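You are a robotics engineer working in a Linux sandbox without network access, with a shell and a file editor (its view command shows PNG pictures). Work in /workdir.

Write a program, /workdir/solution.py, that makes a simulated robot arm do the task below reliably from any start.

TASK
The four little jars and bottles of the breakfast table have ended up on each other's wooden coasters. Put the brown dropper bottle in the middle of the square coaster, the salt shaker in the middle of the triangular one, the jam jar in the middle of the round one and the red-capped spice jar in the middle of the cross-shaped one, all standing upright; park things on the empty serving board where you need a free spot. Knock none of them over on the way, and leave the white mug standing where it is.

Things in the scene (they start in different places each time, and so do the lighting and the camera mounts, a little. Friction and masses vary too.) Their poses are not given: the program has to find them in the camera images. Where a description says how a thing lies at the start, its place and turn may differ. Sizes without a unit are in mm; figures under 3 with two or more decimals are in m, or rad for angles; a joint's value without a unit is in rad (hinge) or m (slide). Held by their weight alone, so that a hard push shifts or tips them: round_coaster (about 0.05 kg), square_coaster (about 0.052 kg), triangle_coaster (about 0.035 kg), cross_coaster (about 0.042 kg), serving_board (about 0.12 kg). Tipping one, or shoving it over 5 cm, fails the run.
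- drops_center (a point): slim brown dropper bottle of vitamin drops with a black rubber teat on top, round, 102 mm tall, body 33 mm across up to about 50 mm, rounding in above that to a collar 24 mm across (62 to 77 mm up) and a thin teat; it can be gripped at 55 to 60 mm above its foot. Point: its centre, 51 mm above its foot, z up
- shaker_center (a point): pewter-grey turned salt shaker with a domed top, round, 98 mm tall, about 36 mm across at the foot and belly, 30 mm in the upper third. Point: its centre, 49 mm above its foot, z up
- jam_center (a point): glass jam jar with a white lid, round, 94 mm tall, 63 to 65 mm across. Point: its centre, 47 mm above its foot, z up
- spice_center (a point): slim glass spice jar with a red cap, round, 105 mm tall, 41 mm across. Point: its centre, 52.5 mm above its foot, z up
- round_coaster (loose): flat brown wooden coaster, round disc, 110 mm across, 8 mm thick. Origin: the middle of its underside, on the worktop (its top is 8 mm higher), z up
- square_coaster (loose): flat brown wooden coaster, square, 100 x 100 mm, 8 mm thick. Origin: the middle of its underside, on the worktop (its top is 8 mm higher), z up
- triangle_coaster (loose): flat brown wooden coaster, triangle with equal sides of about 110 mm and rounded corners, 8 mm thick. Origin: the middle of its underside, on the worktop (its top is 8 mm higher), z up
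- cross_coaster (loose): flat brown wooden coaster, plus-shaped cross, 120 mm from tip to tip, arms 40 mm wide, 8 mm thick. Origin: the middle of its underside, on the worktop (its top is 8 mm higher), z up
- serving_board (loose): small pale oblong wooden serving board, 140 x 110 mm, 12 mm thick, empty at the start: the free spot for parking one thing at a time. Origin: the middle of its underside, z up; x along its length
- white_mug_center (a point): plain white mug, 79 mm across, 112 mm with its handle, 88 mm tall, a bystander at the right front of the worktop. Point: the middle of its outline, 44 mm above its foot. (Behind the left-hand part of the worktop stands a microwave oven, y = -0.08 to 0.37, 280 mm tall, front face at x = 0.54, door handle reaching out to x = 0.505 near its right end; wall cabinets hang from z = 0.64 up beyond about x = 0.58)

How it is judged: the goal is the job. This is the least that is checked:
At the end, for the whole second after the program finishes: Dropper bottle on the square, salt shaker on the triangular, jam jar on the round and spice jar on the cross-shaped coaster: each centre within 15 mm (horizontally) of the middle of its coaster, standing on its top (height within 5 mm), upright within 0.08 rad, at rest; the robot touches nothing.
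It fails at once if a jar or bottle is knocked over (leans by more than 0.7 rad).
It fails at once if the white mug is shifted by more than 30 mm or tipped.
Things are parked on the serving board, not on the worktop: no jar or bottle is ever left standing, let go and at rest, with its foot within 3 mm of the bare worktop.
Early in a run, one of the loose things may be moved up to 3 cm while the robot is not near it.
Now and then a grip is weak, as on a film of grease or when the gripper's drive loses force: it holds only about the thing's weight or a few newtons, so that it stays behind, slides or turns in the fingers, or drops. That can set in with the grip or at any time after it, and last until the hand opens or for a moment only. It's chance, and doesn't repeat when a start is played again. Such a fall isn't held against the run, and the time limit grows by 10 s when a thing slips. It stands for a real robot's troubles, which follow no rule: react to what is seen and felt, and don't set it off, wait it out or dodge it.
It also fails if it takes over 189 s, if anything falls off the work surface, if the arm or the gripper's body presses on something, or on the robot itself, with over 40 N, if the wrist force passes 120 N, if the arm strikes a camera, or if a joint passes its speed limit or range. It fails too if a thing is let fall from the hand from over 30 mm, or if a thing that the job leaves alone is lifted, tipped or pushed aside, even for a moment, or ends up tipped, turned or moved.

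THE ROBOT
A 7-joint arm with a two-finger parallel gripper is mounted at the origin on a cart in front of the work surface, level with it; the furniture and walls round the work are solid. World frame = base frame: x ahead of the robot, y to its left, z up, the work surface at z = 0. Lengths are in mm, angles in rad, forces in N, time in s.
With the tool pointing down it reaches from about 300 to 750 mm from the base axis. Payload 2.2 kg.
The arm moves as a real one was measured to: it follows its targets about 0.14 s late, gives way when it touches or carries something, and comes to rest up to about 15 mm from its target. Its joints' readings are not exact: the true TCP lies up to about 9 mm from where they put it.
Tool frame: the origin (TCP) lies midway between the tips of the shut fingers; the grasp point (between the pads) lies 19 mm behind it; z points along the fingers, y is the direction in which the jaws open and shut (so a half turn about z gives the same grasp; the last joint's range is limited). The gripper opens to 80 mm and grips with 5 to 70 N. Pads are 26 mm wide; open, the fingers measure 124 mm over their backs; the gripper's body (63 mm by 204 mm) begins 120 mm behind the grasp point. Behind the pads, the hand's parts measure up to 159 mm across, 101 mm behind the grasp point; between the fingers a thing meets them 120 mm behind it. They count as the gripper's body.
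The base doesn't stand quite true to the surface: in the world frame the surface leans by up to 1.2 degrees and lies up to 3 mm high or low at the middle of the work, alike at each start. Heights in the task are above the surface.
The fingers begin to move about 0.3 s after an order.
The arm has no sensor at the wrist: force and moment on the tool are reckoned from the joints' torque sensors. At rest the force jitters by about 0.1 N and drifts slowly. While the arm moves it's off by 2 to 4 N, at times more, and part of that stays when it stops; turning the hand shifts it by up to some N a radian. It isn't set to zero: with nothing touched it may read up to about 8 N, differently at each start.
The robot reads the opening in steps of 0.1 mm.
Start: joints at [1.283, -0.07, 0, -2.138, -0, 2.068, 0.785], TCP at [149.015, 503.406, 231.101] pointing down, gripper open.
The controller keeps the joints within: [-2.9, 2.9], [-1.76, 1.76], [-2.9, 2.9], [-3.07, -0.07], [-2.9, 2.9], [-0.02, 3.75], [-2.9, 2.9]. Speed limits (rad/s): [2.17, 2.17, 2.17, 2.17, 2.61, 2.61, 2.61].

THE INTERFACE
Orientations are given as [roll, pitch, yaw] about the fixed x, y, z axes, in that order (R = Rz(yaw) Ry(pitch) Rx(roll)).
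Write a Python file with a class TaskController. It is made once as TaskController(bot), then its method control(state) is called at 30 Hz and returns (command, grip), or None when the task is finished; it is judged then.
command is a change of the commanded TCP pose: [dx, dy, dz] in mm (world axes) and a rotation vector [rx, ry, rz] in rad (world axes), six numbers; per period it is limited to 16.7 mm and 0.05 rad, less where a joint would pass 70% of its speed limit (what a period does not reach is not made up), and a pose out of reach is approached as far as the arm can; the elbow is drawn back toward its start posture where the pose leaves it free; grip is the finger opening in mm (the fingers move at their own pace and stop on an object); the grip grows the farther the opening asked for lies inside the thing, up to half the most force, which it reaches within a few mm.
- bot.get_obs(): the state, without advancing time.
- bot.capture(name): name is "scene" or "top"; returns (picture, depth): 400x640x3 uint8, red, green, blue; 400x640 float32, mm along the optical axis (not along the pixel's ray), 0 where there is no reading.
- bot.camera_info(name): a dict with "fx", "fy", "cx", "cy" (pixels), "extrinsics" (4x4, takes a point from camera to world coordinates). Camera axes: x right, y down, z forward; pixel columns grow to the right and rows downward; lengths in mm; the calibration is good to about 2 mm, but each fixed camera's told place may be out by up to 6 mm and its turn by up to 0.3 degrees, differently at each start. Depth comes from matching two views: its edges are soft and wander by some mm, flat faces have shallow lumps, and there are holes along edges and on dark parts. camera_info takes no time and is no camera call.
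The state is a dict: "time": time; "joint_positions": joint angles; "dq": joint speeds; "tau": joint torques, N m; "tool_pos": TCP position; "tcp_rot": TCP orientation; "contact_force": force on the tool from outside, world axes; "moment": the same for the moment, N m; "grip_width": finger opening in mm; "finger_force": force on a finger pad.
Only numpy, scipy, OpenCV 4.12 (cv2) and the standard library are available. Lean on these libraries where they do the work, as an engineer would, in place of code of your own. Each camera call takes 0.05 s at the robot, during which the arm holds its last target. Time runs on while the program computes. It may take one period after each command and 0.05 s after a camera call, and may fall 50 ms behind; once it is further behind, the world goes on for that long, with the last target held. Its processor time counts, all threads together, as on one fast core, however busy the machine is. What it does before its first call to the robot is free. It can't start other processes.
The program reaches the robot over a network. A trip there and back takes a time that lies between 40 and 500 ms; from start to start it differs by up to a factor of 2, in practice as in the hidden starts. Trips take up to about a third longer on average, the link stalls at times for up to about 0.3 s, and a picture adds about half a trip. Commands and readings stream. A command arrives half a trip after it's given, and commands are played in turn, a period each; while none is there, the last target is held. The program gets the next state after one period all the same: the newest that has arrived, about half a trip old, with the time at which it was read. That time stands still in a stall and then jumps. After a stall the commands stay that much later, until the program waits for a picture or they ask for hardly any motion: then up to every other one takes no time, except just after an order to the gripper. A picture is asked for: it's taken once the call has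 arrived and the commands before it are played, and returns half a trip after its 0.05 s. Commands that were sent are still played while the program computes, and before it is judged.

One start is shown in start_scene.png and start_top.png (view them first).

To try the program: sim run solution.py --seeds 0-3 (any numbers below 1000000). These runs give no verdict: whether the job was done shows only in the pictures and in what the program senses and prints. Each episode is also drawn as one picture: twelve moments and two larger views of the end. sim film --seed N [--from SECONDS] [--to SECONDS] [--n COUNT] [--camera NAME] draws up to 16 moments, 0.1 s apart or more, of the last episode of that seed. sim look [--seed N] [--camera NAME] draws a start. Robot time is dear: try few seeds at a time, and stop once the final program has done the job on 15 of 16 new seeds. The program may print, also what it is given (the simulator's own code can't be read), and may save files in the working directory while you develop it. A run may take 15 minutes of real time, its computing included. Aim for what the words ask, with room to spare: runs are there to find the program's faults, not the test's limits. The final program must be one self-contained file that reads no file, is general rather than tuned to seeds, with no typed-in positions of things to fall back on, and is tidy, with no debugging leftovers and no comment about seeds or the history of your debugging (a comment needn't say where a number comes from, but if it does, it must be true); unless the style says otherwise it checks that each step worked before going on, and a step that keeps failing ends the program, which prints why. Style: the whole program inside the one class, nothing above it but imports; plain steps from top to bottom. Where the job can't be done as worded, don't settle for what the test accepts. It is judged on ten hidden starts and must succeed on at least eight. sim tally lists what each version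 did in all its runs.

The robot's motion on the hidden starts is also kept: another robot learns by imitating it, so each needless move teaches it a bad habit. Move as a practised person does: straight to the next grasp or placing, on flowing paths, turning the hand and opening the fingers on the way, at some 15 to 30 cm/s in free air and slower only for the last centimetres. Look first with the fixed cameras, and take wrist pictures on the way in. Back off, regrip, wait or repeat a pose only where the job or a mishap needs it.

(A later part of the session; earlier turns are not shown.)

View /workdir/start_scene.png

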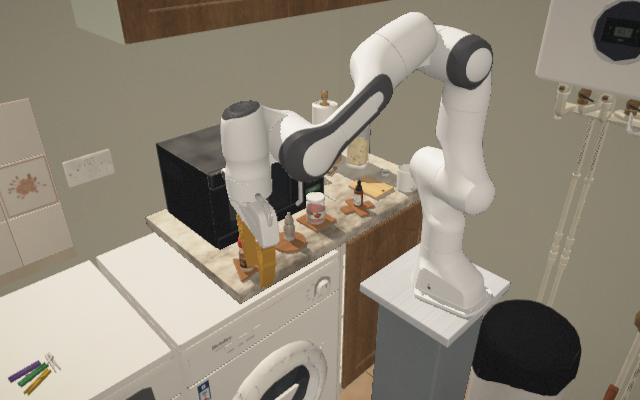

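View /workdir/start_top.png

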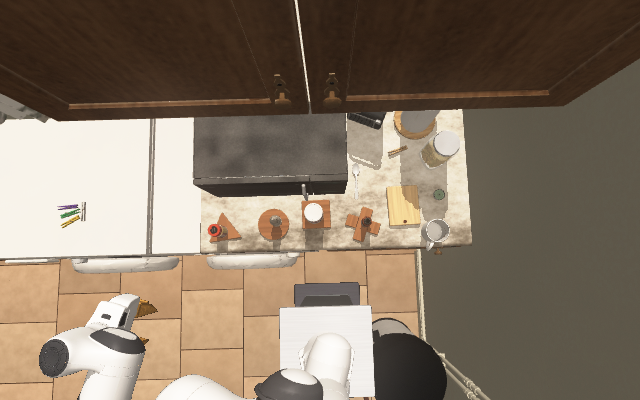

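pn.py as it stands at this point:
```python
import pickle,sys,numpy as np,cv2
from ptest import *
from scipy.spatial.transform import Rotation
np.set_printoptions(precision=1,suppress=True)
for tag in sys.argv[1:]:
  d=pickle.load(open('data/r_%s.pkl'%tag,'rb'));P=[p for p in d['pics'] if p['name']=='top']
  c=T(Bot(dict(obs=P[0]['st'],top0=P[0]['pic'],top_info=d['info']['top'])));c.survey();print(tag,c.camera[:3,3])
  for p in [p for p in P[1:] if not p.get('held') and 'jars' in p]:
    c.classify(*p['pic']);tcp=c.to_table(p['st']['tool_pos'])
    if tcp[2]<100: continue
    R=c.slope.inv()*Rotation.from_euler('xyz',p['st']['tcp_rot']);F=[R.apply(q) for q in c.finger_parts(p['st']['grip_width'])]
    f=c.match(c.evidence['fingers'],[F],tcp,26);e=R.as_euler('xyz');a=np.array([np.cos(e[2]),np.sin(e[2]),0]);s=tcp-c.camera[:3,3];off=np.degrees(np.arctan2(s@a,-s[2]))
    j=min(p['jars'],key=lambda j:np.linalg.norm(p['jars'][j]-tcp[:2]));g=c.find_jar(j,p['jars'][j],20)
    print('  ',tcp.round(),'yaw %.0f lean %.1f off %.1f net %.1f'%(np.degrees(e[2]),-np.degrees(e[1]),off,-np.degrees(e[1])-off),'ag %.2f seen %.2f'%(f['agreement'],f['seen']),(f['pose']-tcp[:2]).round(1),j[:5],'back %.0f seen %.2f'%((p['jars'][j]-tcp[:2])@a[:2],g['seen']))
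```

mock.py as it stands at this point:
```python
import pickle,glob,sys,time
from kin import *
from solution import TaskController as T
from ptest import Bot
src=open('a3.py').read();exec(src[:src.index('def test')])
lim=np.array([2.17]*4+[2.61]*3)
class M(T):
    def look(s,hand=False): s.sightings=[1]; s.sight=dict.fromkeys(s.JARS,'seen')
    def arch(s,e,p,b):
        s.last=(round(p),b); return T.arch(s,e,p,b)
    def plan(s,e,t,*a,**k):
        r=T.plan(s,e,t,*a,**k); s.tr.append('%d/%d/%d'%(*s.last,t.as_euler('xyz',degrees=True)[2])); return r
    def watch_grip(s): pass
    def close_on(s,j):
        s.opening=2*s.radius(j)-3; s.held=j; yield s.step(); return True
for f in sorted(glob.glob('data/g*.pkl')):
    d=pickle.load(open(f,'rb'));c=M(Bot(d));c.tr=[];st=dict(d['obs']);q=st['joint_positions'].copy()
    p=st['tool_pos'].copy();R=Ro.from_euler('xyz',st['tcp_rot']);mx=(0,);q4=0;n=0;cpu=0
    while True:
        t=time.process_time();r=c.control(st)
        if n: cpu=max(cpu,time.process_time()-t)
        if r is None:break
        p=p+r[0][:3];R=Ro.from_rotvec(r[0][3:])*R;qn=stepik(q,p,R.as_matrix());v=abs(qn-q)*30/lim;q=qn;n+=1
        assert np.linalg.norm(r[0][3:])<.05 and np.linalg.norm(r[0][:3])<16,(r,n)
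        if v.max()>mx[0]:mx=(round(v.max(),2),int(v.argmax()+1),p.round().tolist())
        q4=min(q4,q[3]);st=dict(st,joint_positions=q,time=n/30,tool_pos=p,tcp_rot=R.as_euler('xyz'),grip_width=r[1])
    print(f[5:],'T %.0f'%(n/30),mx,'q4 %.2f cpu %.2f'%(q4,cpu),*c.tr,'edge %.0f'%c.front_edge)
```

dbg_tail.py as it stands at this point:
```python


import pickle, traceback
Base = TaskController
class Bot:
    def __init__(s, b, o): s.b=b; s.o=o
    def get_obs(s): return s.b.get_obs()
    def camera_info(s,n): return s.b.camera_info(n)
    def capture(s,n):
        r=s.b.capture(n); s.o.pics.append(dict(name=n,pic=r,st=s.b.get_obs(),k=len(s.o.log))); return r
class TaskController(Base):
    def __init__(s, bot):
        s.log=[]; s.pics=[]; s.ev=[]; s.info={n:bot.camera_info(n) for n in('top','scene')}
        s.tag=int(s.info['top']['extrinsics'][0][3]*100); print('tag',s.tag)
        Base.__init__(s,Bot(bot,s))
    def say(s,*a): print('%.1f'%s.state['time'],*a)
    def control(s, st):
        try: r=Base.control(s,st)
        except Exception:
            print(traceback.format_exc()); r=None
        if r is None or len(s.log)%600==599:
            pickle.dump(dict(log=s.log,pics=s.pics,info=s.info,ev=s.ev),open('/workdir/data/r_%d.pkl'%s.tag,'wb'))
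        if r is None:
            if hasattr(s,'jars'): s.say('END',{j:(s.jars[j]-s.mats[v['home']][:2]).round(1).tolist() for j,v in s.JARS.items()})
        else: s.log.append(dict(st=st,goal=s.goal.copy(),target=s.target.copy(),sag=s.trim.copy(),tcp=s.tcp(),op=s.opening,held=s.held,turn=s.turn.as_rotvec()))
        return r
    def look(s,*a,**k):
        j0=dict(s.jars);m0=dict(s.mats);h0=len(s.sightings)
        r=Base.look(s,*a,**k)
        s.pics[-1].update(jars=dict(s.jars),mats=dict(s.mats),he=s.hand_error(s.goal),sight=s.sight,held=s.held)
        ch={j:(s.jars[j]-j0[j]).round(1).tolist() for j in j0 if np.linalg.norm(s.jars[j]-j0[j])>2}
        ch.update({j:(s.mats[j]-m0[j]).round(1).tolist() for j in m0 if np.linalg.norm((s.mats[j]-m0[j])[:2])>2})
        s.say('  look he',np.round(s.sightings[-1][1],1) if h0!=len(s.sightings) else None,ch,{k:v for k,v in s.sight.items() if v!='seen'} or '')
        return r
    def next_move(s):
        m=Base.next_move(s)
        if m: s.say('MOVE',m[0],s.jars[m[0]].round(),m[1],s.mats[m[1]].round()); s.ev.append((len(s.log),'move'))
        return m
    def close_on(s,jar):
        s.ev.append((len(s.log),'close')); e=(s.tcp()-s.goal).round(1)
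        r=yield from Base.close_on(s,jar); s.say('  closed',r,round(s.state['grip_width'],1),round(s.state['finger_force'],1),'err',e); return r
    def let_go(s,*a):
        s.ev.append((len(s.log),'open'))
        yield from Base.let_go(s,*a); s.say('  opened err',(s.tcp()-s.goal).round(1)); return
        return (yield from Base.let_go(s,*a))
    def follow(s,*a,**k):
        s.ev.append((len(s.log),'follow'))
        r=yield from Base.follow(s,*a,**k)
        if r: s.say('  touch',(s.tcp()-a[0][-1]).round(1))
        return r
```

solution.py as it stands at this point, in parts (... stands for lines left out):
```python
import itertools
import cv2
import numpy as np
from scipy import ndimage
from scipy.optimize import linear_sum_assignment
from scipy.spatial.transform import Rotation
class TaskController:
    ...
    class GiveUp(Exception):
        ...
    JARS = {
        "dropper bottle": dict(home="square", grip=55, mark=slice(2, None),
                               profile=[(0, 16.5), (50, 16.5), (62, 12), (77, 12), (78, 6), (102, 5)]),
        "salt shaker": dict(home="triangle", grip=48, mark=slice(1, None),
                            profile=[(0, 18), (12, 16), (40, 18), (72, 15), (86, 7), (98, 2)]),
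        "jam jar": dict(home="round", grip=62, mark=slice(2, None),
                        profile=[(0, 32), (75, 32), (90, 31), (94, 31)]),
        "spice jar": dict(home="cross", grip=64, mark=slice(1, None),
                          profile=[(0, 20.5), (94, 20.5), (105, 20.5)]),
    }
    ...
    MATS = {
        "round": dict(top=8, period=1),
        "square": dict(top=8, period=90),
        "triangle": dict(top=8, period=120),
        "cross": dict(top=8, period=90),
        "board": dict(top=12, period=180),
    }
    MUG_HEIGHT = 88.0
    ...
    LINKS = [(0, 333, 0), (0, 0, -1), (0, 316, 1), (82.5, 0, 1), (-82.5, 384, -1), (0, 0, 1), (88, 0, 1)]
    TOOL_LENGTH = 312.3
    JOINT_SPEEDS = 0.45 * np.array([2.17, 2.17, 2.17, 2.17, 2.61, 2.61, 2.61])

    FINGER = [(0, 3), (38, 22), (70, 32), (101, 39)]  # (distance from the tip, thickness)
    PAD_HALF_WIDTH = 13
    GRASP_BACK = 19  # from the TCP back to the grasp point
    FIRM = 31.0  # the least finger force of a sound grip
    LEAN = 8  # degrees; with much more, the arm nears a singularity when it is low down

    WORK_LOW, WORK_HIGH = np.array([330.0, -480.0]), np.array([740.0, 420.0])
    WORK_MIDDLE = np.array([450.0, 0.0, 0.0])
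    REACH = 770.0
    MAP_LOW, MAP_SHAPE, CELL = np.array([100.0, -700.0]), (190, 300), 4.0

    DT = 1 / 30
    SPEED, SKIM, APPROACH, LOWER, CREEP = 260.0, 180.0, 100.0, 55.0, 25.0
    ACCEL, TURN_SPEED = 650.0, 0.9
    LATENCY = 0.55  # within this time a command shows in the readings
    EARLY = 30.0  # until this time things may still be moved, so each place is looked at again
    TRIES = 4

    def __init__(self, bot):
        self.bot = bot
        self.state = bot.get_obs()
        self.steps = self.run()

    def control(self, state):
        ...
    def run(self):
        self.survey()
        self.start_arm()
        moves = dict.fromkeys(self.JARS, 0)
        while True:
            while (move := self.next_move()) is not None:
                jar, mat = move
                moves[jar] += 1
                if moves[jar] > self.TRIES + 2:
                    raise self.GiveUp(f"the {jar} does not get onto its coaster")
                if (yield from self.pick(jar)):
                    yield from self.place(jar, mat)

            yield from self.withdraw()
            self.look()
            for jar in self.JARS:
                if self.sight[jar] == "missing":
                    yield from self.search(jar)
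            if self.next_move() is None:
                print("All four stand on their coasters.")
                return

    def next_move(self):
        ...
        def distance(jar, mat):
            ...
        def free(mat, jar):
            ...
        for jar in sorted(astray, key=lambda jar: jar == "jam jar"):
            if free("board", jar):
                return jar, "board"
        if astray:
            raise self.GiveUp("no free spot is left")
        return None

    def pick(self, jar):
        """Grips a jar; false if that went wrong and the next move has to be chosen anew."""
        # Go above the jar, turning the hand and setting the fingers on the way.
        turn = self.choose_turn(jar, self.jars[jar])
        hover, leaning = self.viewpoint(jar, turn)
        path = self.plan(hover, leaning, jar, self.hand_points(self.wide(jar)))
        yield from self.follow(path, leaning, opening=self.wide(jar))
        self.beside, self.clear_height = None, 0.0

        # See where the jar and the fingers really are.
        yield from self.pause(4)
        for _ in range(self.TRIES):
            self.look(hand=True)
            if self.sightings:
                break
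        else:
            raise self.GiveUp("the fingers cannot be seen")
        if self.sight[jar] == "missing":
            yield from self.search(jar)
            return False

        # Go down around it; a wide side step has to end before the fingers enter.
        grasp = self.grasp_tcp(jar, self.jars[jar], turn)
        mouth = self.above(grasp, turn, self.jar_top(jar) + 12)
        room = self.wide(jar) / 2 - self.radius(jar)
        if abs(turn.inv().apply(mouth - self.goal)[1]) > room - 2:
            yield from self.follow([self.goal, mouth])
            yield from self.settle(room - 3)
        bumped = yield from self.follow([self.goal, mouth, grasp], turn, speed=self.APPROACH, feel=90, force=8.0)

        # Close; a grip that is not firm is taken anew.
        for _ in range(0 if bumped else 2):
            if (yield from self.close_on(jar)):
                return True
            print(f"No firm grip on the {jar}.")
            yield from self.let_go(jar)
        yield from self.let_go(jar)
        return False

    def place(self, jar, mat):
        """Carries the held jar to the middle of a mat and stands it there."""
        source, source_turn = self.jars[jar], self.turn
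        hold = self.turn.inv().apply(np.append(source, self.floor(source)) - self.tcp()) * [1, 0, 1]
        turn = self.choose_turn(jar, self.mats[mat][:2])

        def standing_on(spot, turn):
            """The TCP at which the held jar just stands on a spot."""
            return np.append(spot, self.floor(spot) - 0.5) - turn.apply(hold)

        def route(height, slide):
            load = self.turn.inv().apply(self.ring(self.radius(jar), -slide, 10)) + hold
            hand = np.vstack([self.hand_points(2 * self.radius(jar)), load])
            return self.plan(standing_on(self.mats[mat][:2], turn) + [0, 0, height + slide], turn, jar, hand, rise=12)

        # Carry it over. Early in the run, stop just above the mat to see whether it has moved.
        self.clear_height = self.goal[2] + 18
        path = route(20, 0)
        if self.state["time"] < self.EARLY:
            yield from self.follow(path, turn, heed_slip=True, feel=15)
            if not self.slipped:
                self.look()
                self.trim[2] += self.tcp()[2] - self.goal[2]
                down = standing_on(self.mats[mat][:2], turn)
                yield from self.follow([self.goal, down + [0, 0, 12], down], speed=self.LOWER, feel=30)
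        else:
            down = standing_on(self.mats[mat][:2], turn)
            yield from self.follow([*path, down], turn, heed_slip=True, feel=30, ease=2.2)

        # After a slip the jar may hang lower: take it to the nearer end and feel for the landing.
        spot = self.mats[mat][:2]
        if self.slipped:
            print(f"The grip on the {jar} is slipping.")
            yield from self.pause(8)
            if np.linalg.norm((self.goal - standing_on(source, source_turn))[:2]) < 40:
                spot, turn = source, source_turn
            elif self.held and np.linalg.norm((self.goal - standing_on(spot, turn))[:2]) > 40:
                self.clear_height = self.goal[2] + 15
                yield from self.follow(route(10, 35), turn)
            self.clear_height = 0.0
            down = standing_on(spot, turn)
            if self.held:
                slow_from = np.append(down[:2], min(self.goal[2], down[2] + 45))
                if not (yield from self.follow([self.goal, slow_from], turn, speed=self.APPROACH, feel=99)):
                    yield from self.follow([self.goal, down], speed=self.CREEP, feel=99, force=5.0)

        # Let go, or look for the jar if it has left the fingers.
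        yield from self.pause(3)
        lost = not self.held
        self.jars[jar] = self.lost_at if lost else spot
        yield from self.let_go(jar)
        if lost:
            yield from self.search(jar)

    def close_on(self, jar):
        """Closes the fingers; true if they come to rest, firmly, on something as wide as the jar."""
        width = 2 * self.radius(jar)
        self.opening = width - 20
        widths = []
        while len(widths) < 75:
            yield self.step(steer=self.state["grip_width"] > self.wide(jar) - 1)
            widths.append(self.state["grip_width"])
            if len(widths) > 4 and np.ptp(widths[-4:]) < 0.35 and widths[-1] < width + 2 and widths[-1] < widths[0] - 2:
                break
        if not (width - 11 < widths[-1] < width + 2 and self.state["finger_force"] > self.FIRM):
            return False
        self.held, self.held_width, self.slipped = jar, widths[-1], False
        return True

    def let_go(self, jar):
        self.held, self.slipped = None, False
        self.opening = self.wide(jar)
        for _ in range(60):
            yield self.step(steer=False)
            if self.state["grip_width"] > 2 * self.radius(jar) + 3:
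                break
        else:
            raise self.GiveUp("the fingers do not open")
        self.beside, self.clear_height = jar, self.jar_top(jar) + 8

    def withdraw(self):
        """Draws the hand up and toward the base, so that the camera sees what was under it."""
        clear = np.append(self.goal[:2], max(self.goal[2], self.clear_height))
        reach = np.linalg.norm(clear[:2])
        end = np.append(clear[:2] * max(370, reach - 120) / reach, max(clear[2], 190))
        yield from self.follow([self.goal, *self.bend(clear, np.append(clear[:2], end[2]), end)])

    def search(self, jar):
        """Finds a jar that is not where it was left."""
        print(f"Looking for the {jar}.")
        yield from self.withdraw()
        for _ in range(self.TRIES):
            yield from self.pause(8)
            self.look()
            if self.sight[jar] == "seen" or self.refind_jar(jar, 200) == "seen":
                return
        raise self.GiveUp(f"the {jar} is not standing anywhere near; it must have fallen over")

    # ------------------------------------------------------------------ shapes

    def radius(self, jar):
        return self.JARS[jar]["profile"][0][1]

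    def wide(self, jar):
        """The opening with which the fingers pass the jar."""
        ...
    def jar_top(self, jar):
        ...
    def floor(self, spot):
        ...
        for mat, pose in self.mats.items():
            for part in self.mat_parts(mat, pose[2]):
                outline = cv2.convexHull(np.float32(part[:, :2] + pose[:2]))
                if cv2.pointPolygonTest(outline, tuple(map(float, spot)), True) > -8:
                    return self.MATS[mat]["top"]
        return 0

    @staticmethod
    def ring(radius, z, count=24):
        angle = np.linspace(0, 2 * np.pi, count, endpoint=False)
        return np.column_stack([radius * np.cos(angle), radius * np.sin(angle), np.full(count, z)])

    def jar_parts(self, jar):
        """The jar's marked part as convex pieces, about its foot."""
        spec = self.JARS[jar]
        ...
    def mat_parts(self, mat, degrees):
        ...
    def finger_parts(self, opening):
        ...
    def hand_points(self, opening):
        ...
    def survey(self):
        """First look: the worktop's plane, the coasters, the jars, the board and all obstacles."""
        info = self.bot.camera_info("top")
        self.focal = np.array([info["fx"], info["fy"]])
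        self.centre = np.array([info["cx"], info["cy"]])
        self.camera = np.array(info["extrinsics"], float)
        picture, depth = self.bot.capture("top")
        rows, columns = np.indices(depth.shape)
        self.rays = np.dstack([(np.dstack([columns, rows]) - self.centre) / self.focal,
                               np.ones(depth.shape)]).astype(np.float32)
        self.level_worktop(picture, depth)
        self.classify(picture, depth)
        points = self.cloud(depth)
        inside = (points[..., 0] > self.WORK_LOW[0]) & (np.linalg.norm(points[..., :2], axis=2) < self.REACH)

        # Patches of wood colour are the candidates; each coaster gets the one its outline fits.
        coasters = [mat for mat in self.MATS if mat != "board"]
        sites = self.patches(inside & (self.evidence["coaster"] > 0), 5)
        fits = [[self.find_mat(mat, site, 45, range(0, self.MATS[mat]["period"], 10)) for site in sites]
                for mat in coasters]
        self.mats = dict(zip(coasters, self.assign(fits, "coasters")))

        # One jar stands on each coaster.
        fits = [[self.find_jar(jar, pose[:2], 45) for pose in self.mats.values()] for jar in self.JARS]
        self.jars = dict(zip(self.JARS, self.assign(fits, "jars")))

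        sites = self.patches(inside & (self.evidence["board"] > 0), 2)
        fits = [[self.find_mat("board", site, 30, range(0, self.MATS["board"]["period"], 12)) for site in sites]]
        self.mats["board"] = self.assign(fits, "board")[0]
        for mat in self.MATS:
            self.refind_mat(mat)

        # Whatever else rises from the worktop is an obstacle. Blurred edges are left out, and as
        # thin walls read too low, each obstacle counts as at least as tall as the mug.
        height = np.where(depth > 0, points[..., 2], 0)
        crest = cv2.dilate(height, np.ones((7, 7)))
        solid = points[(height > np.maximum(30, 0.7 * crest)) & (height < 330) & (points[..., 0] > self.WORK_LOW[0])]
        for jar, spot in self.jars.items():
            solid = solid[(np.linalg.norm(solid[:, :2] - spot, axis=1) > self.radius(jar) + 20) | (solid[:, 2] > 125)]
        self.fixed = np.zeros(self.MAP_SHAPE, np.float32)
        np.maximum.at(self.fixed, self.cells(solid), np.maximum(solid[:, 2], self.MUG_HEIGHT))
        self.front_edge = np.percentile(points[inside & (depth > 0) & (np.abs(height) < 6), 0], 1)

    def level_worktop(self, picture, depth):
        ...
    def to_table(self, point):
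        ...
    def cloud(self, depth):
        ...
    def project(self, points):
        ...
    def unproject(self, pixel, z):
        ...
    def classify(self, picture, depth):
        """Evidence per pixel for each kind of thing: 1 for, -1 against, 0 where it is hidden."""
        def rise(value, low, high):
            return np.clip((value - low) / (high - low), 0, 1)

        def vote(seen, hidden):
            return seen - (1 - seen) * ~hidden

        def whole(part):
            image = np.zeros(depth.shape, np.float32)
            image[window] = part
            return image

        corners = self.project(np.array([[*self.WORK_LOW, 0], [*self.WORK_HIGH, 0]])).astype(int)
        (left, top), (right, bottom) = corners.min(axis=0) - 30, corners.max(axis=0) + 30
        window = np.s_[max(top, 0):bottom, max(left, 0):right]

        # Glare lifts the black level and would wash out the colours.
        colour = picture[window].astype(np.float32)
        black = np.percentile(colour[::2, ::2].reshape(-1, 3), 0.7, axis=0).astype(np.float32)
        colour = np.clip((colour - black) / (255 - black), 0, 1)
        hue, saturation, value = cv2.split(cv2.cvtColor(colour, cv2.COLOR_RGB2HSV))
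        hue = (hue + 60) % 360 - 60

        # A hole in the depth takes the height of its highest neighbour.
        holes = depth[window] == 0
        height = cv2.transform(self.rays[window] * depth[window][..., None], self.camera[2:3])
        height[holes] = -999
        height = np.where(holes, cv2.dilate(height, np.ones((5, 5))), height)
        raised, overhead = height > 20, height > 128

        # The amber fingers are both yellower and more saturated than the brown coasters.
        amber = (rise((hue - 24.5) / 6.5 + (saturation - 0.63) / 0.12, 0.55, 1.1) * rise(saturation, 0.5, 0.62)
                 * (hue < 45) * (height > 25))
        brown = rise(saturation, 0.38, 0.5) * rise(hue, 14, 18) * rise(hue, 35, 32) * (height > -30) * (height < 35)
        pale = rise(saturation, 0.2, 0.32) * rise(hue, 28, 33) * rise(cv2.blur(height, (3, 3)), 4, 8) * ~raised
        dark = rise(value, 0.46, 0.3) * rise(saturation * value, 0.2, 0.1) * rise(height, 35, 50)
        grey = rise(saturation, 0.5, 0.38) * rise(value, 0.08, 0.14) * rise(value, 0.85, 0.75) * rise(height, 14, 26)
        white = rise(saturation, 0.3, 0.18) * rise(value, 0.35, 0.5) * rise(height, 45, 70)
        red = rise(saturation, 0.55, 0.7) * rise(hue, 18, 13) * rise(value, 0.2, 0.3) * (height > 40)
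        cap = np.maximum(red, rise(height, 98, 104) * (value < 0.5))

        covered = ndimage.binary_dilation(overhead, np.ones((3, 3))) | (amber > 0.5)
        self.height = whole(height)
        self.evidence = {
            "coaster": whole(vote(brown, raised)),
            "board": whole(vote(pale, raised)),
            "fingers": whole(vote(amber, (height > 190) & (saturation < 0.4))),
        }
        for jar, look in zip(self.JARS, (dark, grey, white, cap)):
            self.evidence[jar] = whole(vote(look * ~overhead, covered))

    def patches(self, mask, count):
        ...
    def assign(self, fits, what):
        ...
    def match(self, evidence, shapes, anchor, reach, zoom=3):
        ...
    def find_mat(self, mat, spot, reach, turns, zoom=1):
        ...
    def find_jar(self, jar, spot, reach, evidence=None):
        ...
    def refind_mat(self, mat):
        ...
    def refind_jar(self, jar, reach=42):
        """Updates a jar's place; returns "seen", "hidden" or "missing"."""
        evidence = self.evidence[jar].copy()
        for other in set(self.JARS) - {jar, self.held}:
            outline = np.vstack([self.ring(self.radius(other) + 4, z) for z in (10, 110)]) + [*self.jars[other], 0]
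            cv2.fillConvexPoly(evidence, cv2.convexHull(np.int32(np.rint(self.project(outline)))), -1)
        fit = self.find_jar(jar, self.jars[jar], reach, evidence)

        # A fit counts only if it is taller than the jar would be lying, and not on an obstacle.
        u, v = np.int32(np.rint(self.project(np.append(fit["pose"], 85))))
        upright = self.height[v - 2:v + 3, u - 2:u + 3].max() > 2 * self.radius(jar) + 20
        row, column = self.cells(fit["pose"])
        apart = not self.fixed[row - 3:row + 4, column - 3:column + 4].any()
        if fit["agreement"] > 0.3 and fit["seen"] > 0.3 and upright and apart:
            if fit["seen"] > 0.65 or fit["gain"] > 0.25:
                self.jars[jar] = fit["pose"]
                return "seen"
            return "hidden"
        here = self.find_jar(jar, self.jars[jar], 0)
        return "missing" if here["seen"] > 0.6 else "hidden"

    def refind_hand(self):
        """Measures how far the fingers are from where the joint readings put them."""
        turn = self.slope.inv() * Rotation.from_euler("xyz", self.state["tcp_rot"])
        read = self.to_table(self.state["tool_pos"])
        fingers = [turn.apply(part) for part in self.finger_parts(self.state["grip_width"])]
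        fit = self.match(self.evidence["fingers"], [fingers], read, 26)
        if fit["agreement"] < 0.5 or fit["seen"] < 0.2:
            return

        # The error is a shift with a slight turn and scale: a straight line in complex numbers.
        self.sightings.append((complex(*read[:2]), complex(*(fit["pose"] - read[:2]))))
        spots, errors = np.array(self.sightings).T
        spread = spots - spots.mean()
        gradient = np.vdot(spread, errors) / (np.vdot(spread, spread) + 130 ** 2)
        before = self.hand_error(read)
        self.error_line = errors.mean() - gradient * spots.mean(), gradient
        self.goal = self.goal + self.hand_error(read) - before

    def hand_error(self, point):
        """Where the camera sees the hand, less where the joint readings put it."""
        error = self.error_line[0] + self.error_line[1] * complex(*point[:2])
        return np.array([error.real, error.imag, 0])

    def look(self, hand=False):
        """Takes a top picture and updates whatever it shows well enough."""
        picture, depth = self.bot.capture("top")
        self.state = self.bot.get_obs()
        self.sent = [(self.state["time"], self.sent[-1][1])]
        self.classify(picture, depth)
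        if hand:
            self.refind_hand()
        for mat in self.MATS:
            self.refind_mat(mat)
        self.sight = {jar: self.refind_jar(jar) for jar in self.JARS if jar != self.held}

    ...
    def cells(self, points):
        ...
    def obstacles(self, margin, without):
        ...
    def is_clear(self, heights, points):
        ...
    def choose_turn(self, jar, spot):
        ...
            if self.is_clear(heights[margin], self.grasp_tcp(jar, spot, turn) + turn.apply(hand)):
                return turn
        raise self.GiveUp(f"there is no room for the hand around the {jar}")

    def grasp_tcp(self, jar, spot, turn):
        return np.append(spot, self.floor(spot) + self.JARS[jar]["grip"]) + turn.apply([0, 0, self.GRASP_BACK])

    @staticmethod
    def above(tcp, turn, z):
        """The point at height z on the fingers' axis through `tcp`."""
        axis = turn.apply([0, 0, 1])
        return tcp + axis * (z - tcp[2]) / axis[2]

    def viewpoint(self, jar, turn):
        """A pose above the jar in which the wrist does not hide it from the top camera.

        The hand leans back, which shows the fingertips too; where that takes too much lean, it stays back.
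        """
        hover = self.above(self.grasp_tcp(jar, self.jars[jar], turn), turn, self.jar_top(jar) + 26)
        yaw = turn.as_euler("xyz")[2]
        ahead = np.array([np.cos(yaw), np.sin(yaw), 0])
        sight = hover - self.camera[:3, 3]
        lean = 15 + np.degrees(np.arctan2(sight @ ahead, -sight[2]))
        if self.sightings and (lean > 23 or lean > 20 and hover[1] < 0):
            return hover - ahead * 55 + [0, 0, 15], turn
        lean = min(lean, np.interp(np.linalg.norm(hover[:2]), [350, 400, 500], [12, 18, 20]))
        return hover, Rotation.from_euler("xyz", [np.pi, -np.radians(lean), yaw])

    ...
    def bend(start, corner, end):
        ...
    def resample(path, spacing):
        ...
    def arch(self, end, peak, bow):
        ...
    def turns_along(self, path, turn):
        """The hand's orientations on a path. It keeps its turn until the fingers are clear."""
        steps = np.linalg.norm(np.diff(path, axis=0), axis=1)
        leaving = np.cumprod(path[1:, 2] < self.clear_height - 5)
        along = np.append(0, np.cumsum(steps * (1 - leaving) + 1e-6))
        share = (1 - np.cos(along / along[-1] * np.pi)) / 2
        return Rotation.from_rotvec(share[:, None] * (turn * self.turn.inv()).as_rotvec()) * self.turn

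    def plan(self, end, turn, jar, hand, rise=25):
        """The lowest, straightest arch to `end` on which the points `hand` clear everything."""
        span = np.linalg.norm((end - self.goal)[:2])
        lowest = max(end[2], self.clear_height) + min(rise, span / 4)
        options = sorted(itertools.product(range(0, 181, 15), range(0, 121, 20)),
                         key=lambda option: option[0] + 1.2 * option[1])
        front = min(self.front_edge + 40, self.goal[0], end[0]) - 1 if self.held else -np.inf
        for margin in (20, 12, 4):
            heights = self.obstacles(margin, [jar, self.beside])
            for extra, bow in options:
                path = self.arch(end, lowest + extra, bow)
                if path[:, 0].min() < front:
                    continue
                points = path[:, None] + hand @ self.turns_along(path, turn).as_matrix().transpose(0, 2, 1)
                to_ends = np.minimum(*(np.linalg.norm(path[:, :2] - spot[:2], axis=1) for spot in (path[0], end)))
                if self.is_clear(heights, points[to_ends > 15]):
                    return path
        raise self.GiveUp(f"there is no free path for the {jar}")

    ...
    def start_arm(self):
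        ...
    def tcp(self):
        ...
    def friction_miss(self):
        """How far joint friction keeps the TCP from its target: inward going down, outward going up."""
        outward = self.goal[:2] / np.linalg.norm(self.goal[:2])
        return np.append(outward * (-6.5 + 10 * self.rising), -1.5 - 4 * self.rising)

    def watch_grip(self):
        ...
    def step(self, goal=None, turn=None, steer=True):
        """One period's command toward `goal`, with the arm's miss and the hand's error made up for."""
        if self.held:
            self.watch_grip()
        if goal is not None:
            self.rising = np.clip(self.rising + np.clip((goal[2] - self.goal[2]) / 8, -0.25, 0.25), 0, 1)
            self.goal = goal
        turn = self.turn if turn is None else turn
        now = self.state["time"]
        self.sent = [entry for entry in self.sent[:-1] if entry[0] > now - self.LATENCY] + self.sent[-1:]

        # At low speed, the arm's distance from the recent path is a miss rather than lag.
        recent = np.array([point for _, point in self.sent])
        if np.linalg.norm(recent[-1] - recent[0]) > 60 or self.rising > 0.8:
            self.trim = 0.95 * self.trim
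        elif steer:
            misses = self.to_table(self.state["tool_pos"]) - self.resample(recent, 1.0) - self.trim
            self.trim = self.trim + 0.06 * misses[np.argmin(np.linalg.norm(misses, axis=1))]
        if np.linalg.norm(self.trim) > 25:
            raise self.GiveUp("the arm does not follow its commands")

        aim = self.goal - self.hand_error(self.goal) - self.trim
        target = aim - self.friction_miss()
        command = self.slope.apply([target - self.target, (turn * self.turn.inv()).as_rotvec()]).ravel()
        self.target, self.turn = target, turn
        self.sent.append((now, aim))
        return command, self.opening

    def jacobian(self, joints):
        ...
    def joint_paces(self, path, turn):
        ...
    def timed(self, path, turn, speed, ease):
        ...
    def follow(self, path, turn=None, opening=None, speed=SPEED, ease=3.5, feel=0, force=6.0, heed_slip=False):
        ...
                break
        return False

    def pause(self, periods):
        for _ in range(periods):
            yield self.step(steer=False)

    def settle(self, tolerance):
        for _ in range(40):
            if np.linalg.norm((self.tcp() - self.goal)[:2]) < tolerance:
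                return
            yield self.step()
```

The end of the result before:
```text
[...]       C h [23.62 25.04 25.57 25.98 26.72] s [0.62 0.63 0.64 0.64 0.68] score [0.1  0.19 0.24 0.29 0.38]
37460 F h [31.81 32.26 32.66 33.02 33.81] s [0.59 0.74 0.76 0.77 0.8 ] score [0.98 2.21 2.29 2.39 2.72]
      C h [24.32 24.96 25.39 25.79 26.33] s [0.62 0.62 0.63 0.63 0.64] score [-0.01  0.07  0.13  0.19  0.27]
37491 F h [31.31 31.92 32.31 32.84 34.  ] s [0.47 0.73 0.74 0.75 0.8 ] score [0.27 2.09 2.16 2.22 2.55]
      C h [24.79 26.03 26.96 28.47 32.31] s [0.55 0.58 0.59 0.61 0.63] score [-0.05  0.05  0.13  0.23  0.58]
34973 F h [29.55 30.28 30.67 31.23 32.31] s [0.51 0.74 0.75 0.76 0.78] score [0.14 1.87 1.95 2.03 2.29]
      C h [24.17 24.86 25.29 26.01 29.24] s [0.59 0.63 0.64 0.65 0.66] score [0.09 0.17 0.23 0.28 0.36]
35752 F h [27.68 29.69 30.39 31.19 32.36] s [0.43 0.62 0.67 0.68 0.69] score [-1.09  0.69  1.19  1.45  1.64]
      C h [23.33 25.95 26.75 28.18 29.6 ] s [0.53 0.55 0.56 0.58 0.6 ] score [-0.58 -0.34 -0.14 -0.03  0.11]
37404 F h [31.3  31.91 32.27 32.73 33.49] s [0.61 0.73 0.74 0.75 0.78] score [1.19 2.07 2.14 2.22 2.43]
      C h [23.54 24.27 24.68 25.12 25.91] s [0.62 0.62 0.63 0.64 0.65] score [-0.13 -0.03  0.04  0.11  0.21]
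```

```bash
cd /workdir && cat > ed.py <<'E'
s=open('solution.py').read()
def rep(a,b):
    global s
    assert s.count(a)==1,(s.count(a),a)
    s=s.replace(a,b)
def between(a,b,new):
    global s
    i=s.index(a);j=s.index(b,i);s=s[:i]+new+s[j:]

rep('''    EARLY = 30.0  # until this time things may still be moved, so each place is looked at again
''','')
rep('''    LEAN = 8  # degrees; with much more, the arm nears a singularity when it is low down
''','''    LEAN = 8  # degrees; with much more, the arm nears a singularity when it is low down
    HOVER = 141.0  # the height of the fingertips for a look, above all jars
''')
between('''            yield from self.withdraw()
            self.look()
''','''            if self.next_move() is None:''','''            yield from self.withdraw()
            for jar in self.JARS:
                if self.sight[jar] != "seen":
                    yield from self.search(jar)
''')
between('''    def pick(self, jar):''','''    # ------------------------------------------------------------------ shapes''','''    def pick(self, jar):
        """Grips a jar; false if that went wrong and the next move has to be chosen anew."""
        # Stop short of the jar to see where it and the fingers really are.
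        turn = self.choose_turn(jar, self.jars[jar])
        yield from self.view(self.grasp_tcp(jar, self.jars[jar], turn), turn, self.wide(jar), back=20)
        if self.sight[jar] == "missing":
            yield from self.search(jar)
            return False

        # Glide down around it; a wide side step has to end before the fingers enter.
        grasp = self.grasp_tcp(jar, self.jars[jar], turn)
        mouth = self.above(grasp, turn, self.jar_top(jar) + 12)
        path = list(self.bend(self.goal, self.above(grasp, turn, self.HOVER - 4), mouth))
        sideways, room = turn.apply([0, 1, 0]), self.wide(jar) / 2 - self.radius(jar)
        self.trim = self.trim + sideways * (sideways @ (self.tcp() - self.goal))
        if abs(sideways @ (mouth - self.tcp())) > room + 2:
            yield from self.follow(path)
            yield from self.settle(sideways, room - 3)
            path = [mouth]
        if (yield from self.follow([*path, grasp], turn, speed=self.APPROACH, feel=90, force=8.0)):
            print(f"The fingers touched something on the way down to the {jar}.")
            yield from self.let_go(jar)
            return False

        # Close; a grip that is not firm is taken anew.
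        for _ in range(2):
            if (yield from self.close_on(jar)):
                return True
            print(f"No firm grip on the {jar}.")
            yield from self.let_go(jar)
        return False

    def place(self, jar, mat):
        """Carries the held jar to the middle of a mat and stands it there."""
        source, source_turn = self.jars[jar], self.turn
        hold = self.turn.inv().apply(np.append(source, self.floor(source)) - self.tcp()) * [1, 0, 1]
        spot = self.mats[mat][:2]
        turn = self.choose_turn(jar, spot)

        def landing():
            """The TCP at which the held jar is pressed lightly onto its spot."""
            return np.append(spot, self.floor(spot) - self.PRESS) - turn.apply(hold)

        def route(height, slide):
            load = self.turn.inv().apply(self.ring(self.radius(jar), -slide, 10)) + hold
            hand = np.vstack([self.hand_points(2 * self.radius(jar)), load])
            return self.plan(landing() + [0, 0, height + slide], turn, hand)

        # Lift it, carry it over and lower it in one sweep.
        self.clear_height = self.goal[2] + 18
        yield from self.follow([*route(22, 0), landing()], turn, heed_slip=True, feel=30, ease=2.2)

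        # After a slip the jar may hang lower: take it to the nearer end and feel for the landing.
        if self.slipped:
            print(f"The grip on the {jar} is slipping.")
            yield from self.pause(8)
            if np.linalg.norm((self.goal + source_turn.apply(hold))[:2] - source) < 40:
                spot, turn = source, source_turn
            elif self.held and np.linalg.norm((self.goal - landing())[:2]) > 40:
                self.clear_height = self.goal[2] + 15
                yield from self.follow(route(12, 35), turn)
            self.clear_height = 0.0
            if self.held:
                slow_from = np.append(landing()[:2], min(self.goal[2], landing()[2] + 45))
                if not (yield from self.follow([self.goal, slow_from], turn, speed=self.APPROACH, feel=99)):
                    yield from self.follow([self.goal, landing()], speed=self.CREEP, feel=99, force=5.0)

        # Let go once it is down, or look for the jar if it has left the fingers.
        if self.held:
            yield from self.settle(np.array([0, 0, 1]), self.PRESS + 2)
        lost = not self.held
        self.jars[jar] = self.lost_at if lost else spot
        yield from self.let_go(jar)
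        if lost:
            yield from self.search(jar)

    def close_on(self, jar):
        """Closes the fingers; true if they come to rest, firmly, on something as wide as the jar."""
        width = 2 * self.radius(jar)
        self.opening = width - 20
        widths = []
        while len(widths) < 75:
            yield self.step(steer=self.state["grip_width"] > self.wide(jar) - 1)
            widths.append(self.state["grip_width"])
            if len(widths) > 4 and np.ptp(widths[-4:]) < 0.35 and widths[-1] < min(width + 2, widths[0] - 2):
                break
        if not (width - 11 < widths[-1] < width + 2 and self.state["finger_force"] > self.FIRM):
            return False
        self.held, self.held_width, self.slipped = jar, widths[-1], False
        return True

    def let_go(self, jar):
        """Opens the fingers, and uses the wait for a look at the rest of the table."""
        self.held, self.beside, self.sight[jar] = None, jar, "hidden"
        self.opening, self.clear_height = self.wide(jar), self.jar_top(jar) + 8
        yield self.step(steer=False)
        self.look()
        for _ in range(60):
            if self.state["grip_width"] > 2 * self.radius(jar) + 3:
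                return
            yield self.step(steer=False)
        raise self.GiveUp("the fingers do not open")

    def view(self, tcp, turn, opening, back):
        """Goes to a viewpoint for `tcp`, turning the hand and setting the fingers on the way, and looks."""
        hover, leaning = self.viewpoint(tcp, turn, back)
        yield from self.follow(self.plan(hover, leaning, self.hand_points(opening)), leaning, opening)
        self.beside, self.clear_height = None, 0.0
        for _ in range(self.TRIES):
            yield from self.pause(4)
            self.look()
            self.refind_hand()
            if self.sightings:
                return
        raise self.GiveUp("the fingers cannot be seen")

    def withdraw(self):
        """Draws the hand up and back, and looks at what was under it."""
        yield from self.view(self.goal, self.turn, self.opening, back=50)

    def search(self, jar):
        """Finds a jar that has not been seen where it was left."""
        print(f"Looking for the {jar}.")
        for _ in range(self.TRIES):
            yield from self.withdraw()
            if self.sight[jar] != "seen":
                self.refind_jar(jar, 200)
            if self.sight[jar] == "seen":
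                return
        raise self.GiveUp(f"the {jar} is not standing anywhere near; it must have fallen over")

''')
rep('''    FIRM = 31.0''','''    PRESS = 2.5  # a jar is steered this far into its mat, so that it surely stands
    FIRM = 31.0''')
between('''        # The amber fingers are both''','''        pale = ''','''        # The amber fingers are both yellower and more saturated than the brown coasters.
        brown = rise(saturation, 0.38, 0.5) * rise(hue, 14, 18) * rise(hue, 35, 32) * (height > -30) * (height < 35)
        yellower, richer = (channel - np.median(channel[brown > 0.5]) for channel in (hue, saturation))
        amber = rise(yellower / 6.5 + richer / 0.12, 0.4, 0.85) * rise(richer, -0.12, 0) * (hue < 45) * (height > 25)
''')
rep('''"""Updates a jar's place; returns "seen", "hidden" or "missing"."""''','''"""Updates a jar's place, and notes it as "seen" or "missing" unless it is hidden."""''')
between('''                self.jars[jar] = fit["pose"]
''','''    def refind_hand''','''                self.jars[jar], self.sight[jar] = fit["pose"], "seen"
        elif self.find_jar(jar, self.jars[jar], 0)["seen"] > 0.6:
            self.sight[jar] = "missing"

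''')
rep('''        self.jars = dict(zip(self.JARS, self.assign(fits, "jars")))
''','''        self.jars = dict(zip(self.JARS, self.assign(fits, "jars")))
        self.sight = dict.fromkeys(self.JARS, "seen")
''')
rep('def look(self, hand=False):','def look(self):')
rep('''        if hand:
            self.refind_hand()
''','')
rep('''        self.sight = {jar: self.refind_jar(jar) for jar in self.JARS if jar != self.held}
''','''        for jar in self.JARS:
            if jar != self.beside:
                self.refind_jar(jar)
''')
rep('''for other in set(self.JARS) - {jar, self.held}:''','''for other in set(self.JARS) - {jar}:''')
between('''    def viewpoint(''','''    @staticmethod
    def bend''','''    def viewpoint(self, tcp, turn, back):
        """A pose above `tcp` and `back` or more short of it, from which the wrist does not hide that place.

        The hand leans back far enough to show the camera its fingertips too, where the arm allows it.
        """
        yaw = turn.as_euler("xyz")[2]
        ahead = np.array([np.cos(yaw), np.sin(yaw), 0])
        for short in range(0, 71, 5):
            hover = self.above(tcp, turn, max(self.HOVER, tcp[2])) - ahead * short
            sight, reach = hover - self.camera[:3, 3], np.linalg.norm(hover[:2])
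            lean = 16 + np.degrees(np.arctan2(sight @ ahead, -sight[2]))
            if reach < 368 or short >= back and lean < 21:
                break
        lean = min(lean, np.interp(reach, [350, 400, 470], [12, 18, 21])) if lean < 22.5 else 14
        return hover, Rotation.from_euler("xyz", [np.pi, -np.radians(lean), yaw])

''')
rep('def plan(self, end, turn, jar, hand, rise=25):','def plan(self, end, turn, hand):')
rep('min(rise, span / 4)','min(12, span / 4)')
rep('[jar, self.beside])','[self.held, self.beside])')
rep('f"there is no free path for the {jar}"','"there is no free path for the hand"')
rep('(-6.5 + 10 * self.rising)','(-5 + 8.5 * self.rising)')
between('''        # At low speed, the arm''','''        if np.linalg.norm(self.trim) > 25''','''        # At low speed, the arm's distance from the recent path is a miss rather than lag; its height only at rest.
        recent = np.array([point for _, point in self.sent])
        travel = np.linalg.norm(recent[-1] - recent[0])
        if travel > 60 or self.rising > 0.8:
            self.trim = 0.95 * self.trim
        elif steer:
            misses = self.to_table(self.state["tool_pos"]) - self.resample(recent, 1.0) - self.trim
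            self.trim = self.trim + 0.06 * misses[np.argmin(np.linalg.norm(misses, axis=1))] * [1, 1, travel < 5]
''')
s=s[:s.index('    def settle(')]+'''    def settle(self, direction, tolerance):
        """Keeps steering until the TCP has reached its goal in one direction, or is held up."""
        for _ in range(35):
            if abs(direction @ (self.tcp() - self.goal)) < tolerance:
                return
            yield self.step()
'''
open('solution.py','w').write(s)

s=open('mock.py').read()
rep("    def look(s,hand=False): s.sightings=[1]; s.sight=dict.fromkeys(s.JARS,'seen')","    def look(s): s.sight=dict.fromkeys(s.JARS,'seen')\n    def refind_hand(s): s.sightings=[1]")
open('mock.py','w').write(s)
s=open('dbg_tail.py').read()
rep("he=s.hand_error(s.goal),sight=s.sight","he=s.hand_error(s.goal),sight=dict(s.sight)")
rep("s.say('  look he',np.round(s.sightings[-1][1],1) if h0!=len(s.sightings) else None,ch,","s.say('  look',ch,")
rep("    def next_move(s):","""    def refind_hand(s):
        h0=len(s.sightings);Base.refind_hand(s);s.pics[-1].update(he=s.hand_error(s.goal))
        s.say('  hand',np.round(s.sightings[-1][1],1) if h0!=len(s.sightings) else None,'at',s.goal.round(),'miss',(s.tcp()-s.goal).round(1))
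    def next_move(s):""")
open('dbg_tail.py','w').write(s)
E
python3 ed.py && OMP_NUM_THREADS=1 python3 mock.py; python3 pn.py 35752 37404
```

```text
All four stand on their coasters.
g0_37460.pkl T 44 (np.float64(0.66), 5, [415.0, -215.0, 56.0]) q4 -2.96 cpu 0.04 153/0/-2 81/0/1 153/0/3 189/0/-3 153/0/1 78/0/3 153/0/-16 164/0/1 153/0/-20 86/0/-16 153/0/1 176/0/-20 153/0/-20 edge 356
All four stand on their coasters.
g1_35942.pkl T 37 (np.float64(0.53), 5, [444.0, -139.0, 59.0]) q4 -2.90 cpu 0.04 153/0/2 81/0/3 153/0/0 84/0/2 153/0/-18 130/0/0 153/0/-11 86/0/-17 168/0/3 183/0/-10 153/0/-10 edge 358
All four stand on their coasters.
g2_37277.pkl T 36 (np.float64(0.53), 2, [517.0, -212.0, 170.0]) q4 -2.95 cpu 0.06 153/0/3 186/0/-9 153/0/-15 189/40/3 153/0/1 175/20/-15 168/0/0 86/0/1 153/0/-9 78/0/0 153/0/0 edge 350
All four stand on their coasters.
g3_37305.pkl T 48 (np.float64(0.58), 2, [549.0, -195.0, 185.0]) q4 -2.93 cpu 0.11 153/0/2 186/60/-12 168/40/0 86/0/2 153/20/-12 183/40/0 153/0/-1 74/40/-12 168/80/3 189/20/-10 168/0/-12 176/60/3 153/0/3 edge 357
All four stand on their coasters.
g4_37491.pkl T 47 (np.float64(0.55), 2, [511.0, -197.0, 175.0]) q4 -2.93 cpu 0.06 153/0/3 179/40/-14 168/0/0 191/0/3 153/0/-14 176/0/0 153/0/2 186/20/-14 153/0/-9 189/0/2 153/0/-14 78/0/-10 153/0/-10 edge 349
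All four stand on their coasters.
g5_34973.pkl T 44 (np.float64(0.54), 2, [545.0, -267.0, 189.0]) q4 -2.84 cpu 0.08 153/0/2 90/0/-3 153/0/-14 77/40/2 153/0/-3 87/0/-13 153/0/-16 179/0/-3 153/0/4 189/20/-17 153/0/-3 176/0/4 153/0/4 edge 353
All four stand on their coasters.
gx_34419.pkl T 38 (np.float64(0.47), 5, [463.0, -118.0, 60.0]) q4 -2.87 cpu 0.06 153/0/3 164/0/0 153/0/-14 191/40/3 153/0/-8 77/20/-14 168/20/2 189/0/-9 153/0/0 71/0/2 153/0/2 edge 356
All four stand on their coasters.
gx_34721.pkl T 43 (np.float64(0.61), 2, [552.0, -149.0, 223.0]) q4 -2.88 cpu 0.13 153/0/3 74/0/1 153/0/-8 189/0/3 153/0/1 176/0/-9 153/0/0 81/0/1 153/20/-1 206/60/0 153/0/1 228/60/19 153/0/19 edge 351
All four stand on their coasters.
gx_34729.pkl T 37 (np.float64(0.48), 5, [453.0, -115.0, 60.0]) q4 -2.93 cpu 0.04 153/0/3 179/0/-17 153/0/2 84/0/3 153/0/-8 182/0/2 153/0/0 86/0/-8 153/0/-17 176/0/0 153/0/0 edge 360
All four stand on their coasters.
gx_34849.pkl T 42 (np.float64(0.63), 5, [414.0, -210.0, 54.0]) q4 -2.90 cpu 0.04 153/0/3 90/0/1 153/0/-5 197/0/3 153/0/1 87/0/-5 153/0/-25 179/0/1 153/0/-16 84/20/-14 153/0/1 176/0/-16 153/0/-16 edge 353
All four stand on their coasters.
gx_34910.pkl T 38 (np.float64(0.96), 1, [511.0, -169.0, 116.0]) q4 -2.87 cpu 0.04 153/0/3 90/0/1 153/0/0 190/0/3 153/20/-15 189/20/0 153/0/19 77/0/-15 168/20/1 192/0/9 153/0/9 edge 352
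All four stand on their coasters.
gx_35027.pkl T 45 (np.float64(0.53), 2, [521.0, -171.0, 187.0]) q4 -2.87 cpu 0.05 153/0/2 81/0/3 153/0/0 84/0/2 153/0/3 183/0/0 153/0/-12 179/0/3 153/0/-12 86/0/-13 153/0/3 191/40/-12 153/0/-12 edge 346
All four stand on their coasters.
gx_35285.pkl T 42 (np.float64(0.52), 2, [526.0, -218.0, 179.0]) q4 -2.91 cpu 0.05 153/0/3 74/0/2 153/0/0 189/0/3 153/0/2 71/0/0 153/0/-9 186/0/2 153/0/-15 86/0/-9 153/0/2 183/20/-15 153/0/-15 edge 352
All four stand on their coasters.
gx_35436.pkl T 47 (np.float64(0.55), 5, [425.0, -211.0, 60.0]) q4 -2.89 cpu 0.05 153/0/3 186/0/-31 153/0/-16 189/0/3 153/0/-31 93/20/-15 153/0/-5 195/0/-31 153/0/1 70/0/-5 153/0/-31 192/20/1 153/0/1 edge 354
All four stand on their coasters.
gx_35475.pkl T 36 (np.float64(0.6), 2, [522.0, -214.0, 182.0]) q4 -2.92 cpu 0.06 153/0/0 81/0/2 153/0/-8 86/0/0 153/0/-13 70/20/-8 153/0/3 189/40/-14 168/20/2 78/0/3 153/0/3 edge 358
All four stand on their coasters.
gx_35752.pkl T 48 (np.float64(0.67), 5, [428.0, -189.0, 54.0]) q4 -2.91 cpu 0.07 153/0/0 164/0/3 153/0/-14 86/0/0 153/0/3 176/0/-14 153/0/-12 186/60/3 153/0/2 189/40/-13 183/40/3 78/0/2 153/0/2 edge 355
All four stand on their coasters.
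gx_36239.pkl T 42 (np.float64(0.45), 2, [526.0, -216.0, 187.0]) q4 -2.94 cpu 0.05 153/0/3 90/0/2 153/0/-14 190/20/3 153/0/2 192/0/-15 153/0/0 81/0/2 153/0/-9 84/0/0 153/0/2 183/0/-9 153/0/-9 edge 354
All four stand on their coasters.
gx_36998.pkl T 36 (np.float64(0.44), 2, [524.0, -221.0, 160.0]) q4 -2.87 cpu 0.05 153/0/3 186/0/-8 153/0/0 144/40/3 153/0/2 70/0/0 153/0/-14 191/40/2 153/0/-8 78/40/-13 153/0/-13 edge 349
All four stand on their coasters.
gx_37322.pkl T 41 (np.float64(0.58), 2, [558.0, -223.0, 259.0]) q4 -2.89 cpu 0.10 153/0/0 171/0/3 153/0/-22 221/20/0 168/20/-24 70/0/-22 198/20/2 264/80/-33 168/100/3 78/0/2 153/0/2 edge 359
All four stand on their coasters.
gx_37404.pkl T 42 (np.float64(0.46), 5, [405.0, -160.0, 53.0]) q4 -2.89 cpu 0.04 153/0/3 81/0/2 153/0/-2 189/0/3 153/0/2 78/0/-2 153/0/-13 90/20/2 153/0/-15 70/0/-12 153/0/2 192/0/-15 153/0/-15 edge 357
35752 [ 343.3  -45.7 1394.5]
   [451.  14. 132.] yaw -0 lean 18.7 off 4.9 net 13.8 ag 0.86 seen 0.40 [-4.   1.3] salt  back 11 seen 0.91
   [ 428. -189.  139.] yaw -15 lean 18.8 off 5.4 net 13.4 ag 0.72 seen 0.32 [-2.6  1.9] spice back 1 seen 0.54
   [ 426. -191.  138.] yaw -15 lean 18.1 off 5.3 net 12.8 ag 0.72 seen 0.29 [-1.8  2.3] spice back 3 seen 0.52
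   [474. 332. 135.] yaw 4 lean 19.2 off 7.1 net 12.1 ag 0.40 seen 0.22 [-9.5  1.2] salt  back 3 seen 0.31
   [ 519. -211.  145.] yaw -12 lean 7.4 off 9.4 net -2.0 ag 0.00 seen 0.00 [-20.6  22.4] dropp back 59 seen 0.00
   [432. 195. 125.] yaw 3 lean 17.7 off 4.6 net 13.1 ag 0.69 seen 0.32 [-5.8 -0. ] jam j back -3 seen 0.62
   [475. 335. 139.] yaw 4 lean 19.3 off 7.2 net 12.1 ag 0.47 seen 0.20 [-8.8  0.9] dropp back 2 seen 0.26
   [351. 145. 191.] yaw 2 lean 7.8 off 0.7 net 7.1 ag 0.00 seen 0.00 [-17.9   0.3] dropp back 80 seen 0.78
37404 [ 362.2  -12.2 1365.6]
   [433. 341. 137.] yaw 4 lean 18.5 off 4.5 net 13.9 ag 0.93 seen 0.42 [-5.1  1.4] dropp back 8 seen 0.44
   [460. -37. 130.] yaw -3 lean 18.6 off 4.6 net 14.0 ag 0.94 seen 0.46 [-1.7  3.9] jam j back -0 seen 0.62
   [429. 183. 138.] yaw 1 lean 16.8 off 3.3 net 13.5 ag 0.95 seen 0.40 [-3.8  2.4] dropp back 1 seen 0.71
   [ 407. -162.  142.] yaw -14 lean 17.9 off 3.7 net 14.2 ag 0.93 seen 0.43 [-0.6  3.8] spice back 3 seen 0.86
   [ 474. -238.  146.] yaw -15 lean 7.5 off 7.8 net -0.3 ag 0.00 seen 0.00 [ -7.  -19.7] salt  back 63 seen 0.80
   [430. 171. 141.] yaw 3 lean 17.9 off 3.6 net 14.4 ag 0.94 seen 0.45 [-3.8  1.4] spice back 2 seen 0.87
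   [425. 174. 141.] yaw 3 lean 16.8 off 3.4 net 13.4 ag 0.91 seen 0.40 [-3.4  1.7] spice back 8 seen 0.87
   [ 432. -210.  191.] yaw -15 lean 7.5 off 5.8 net 1.7 ag 0.00 seen 0.00 [ -9.2 -19.2] salt  back -33 seen 0.04
```

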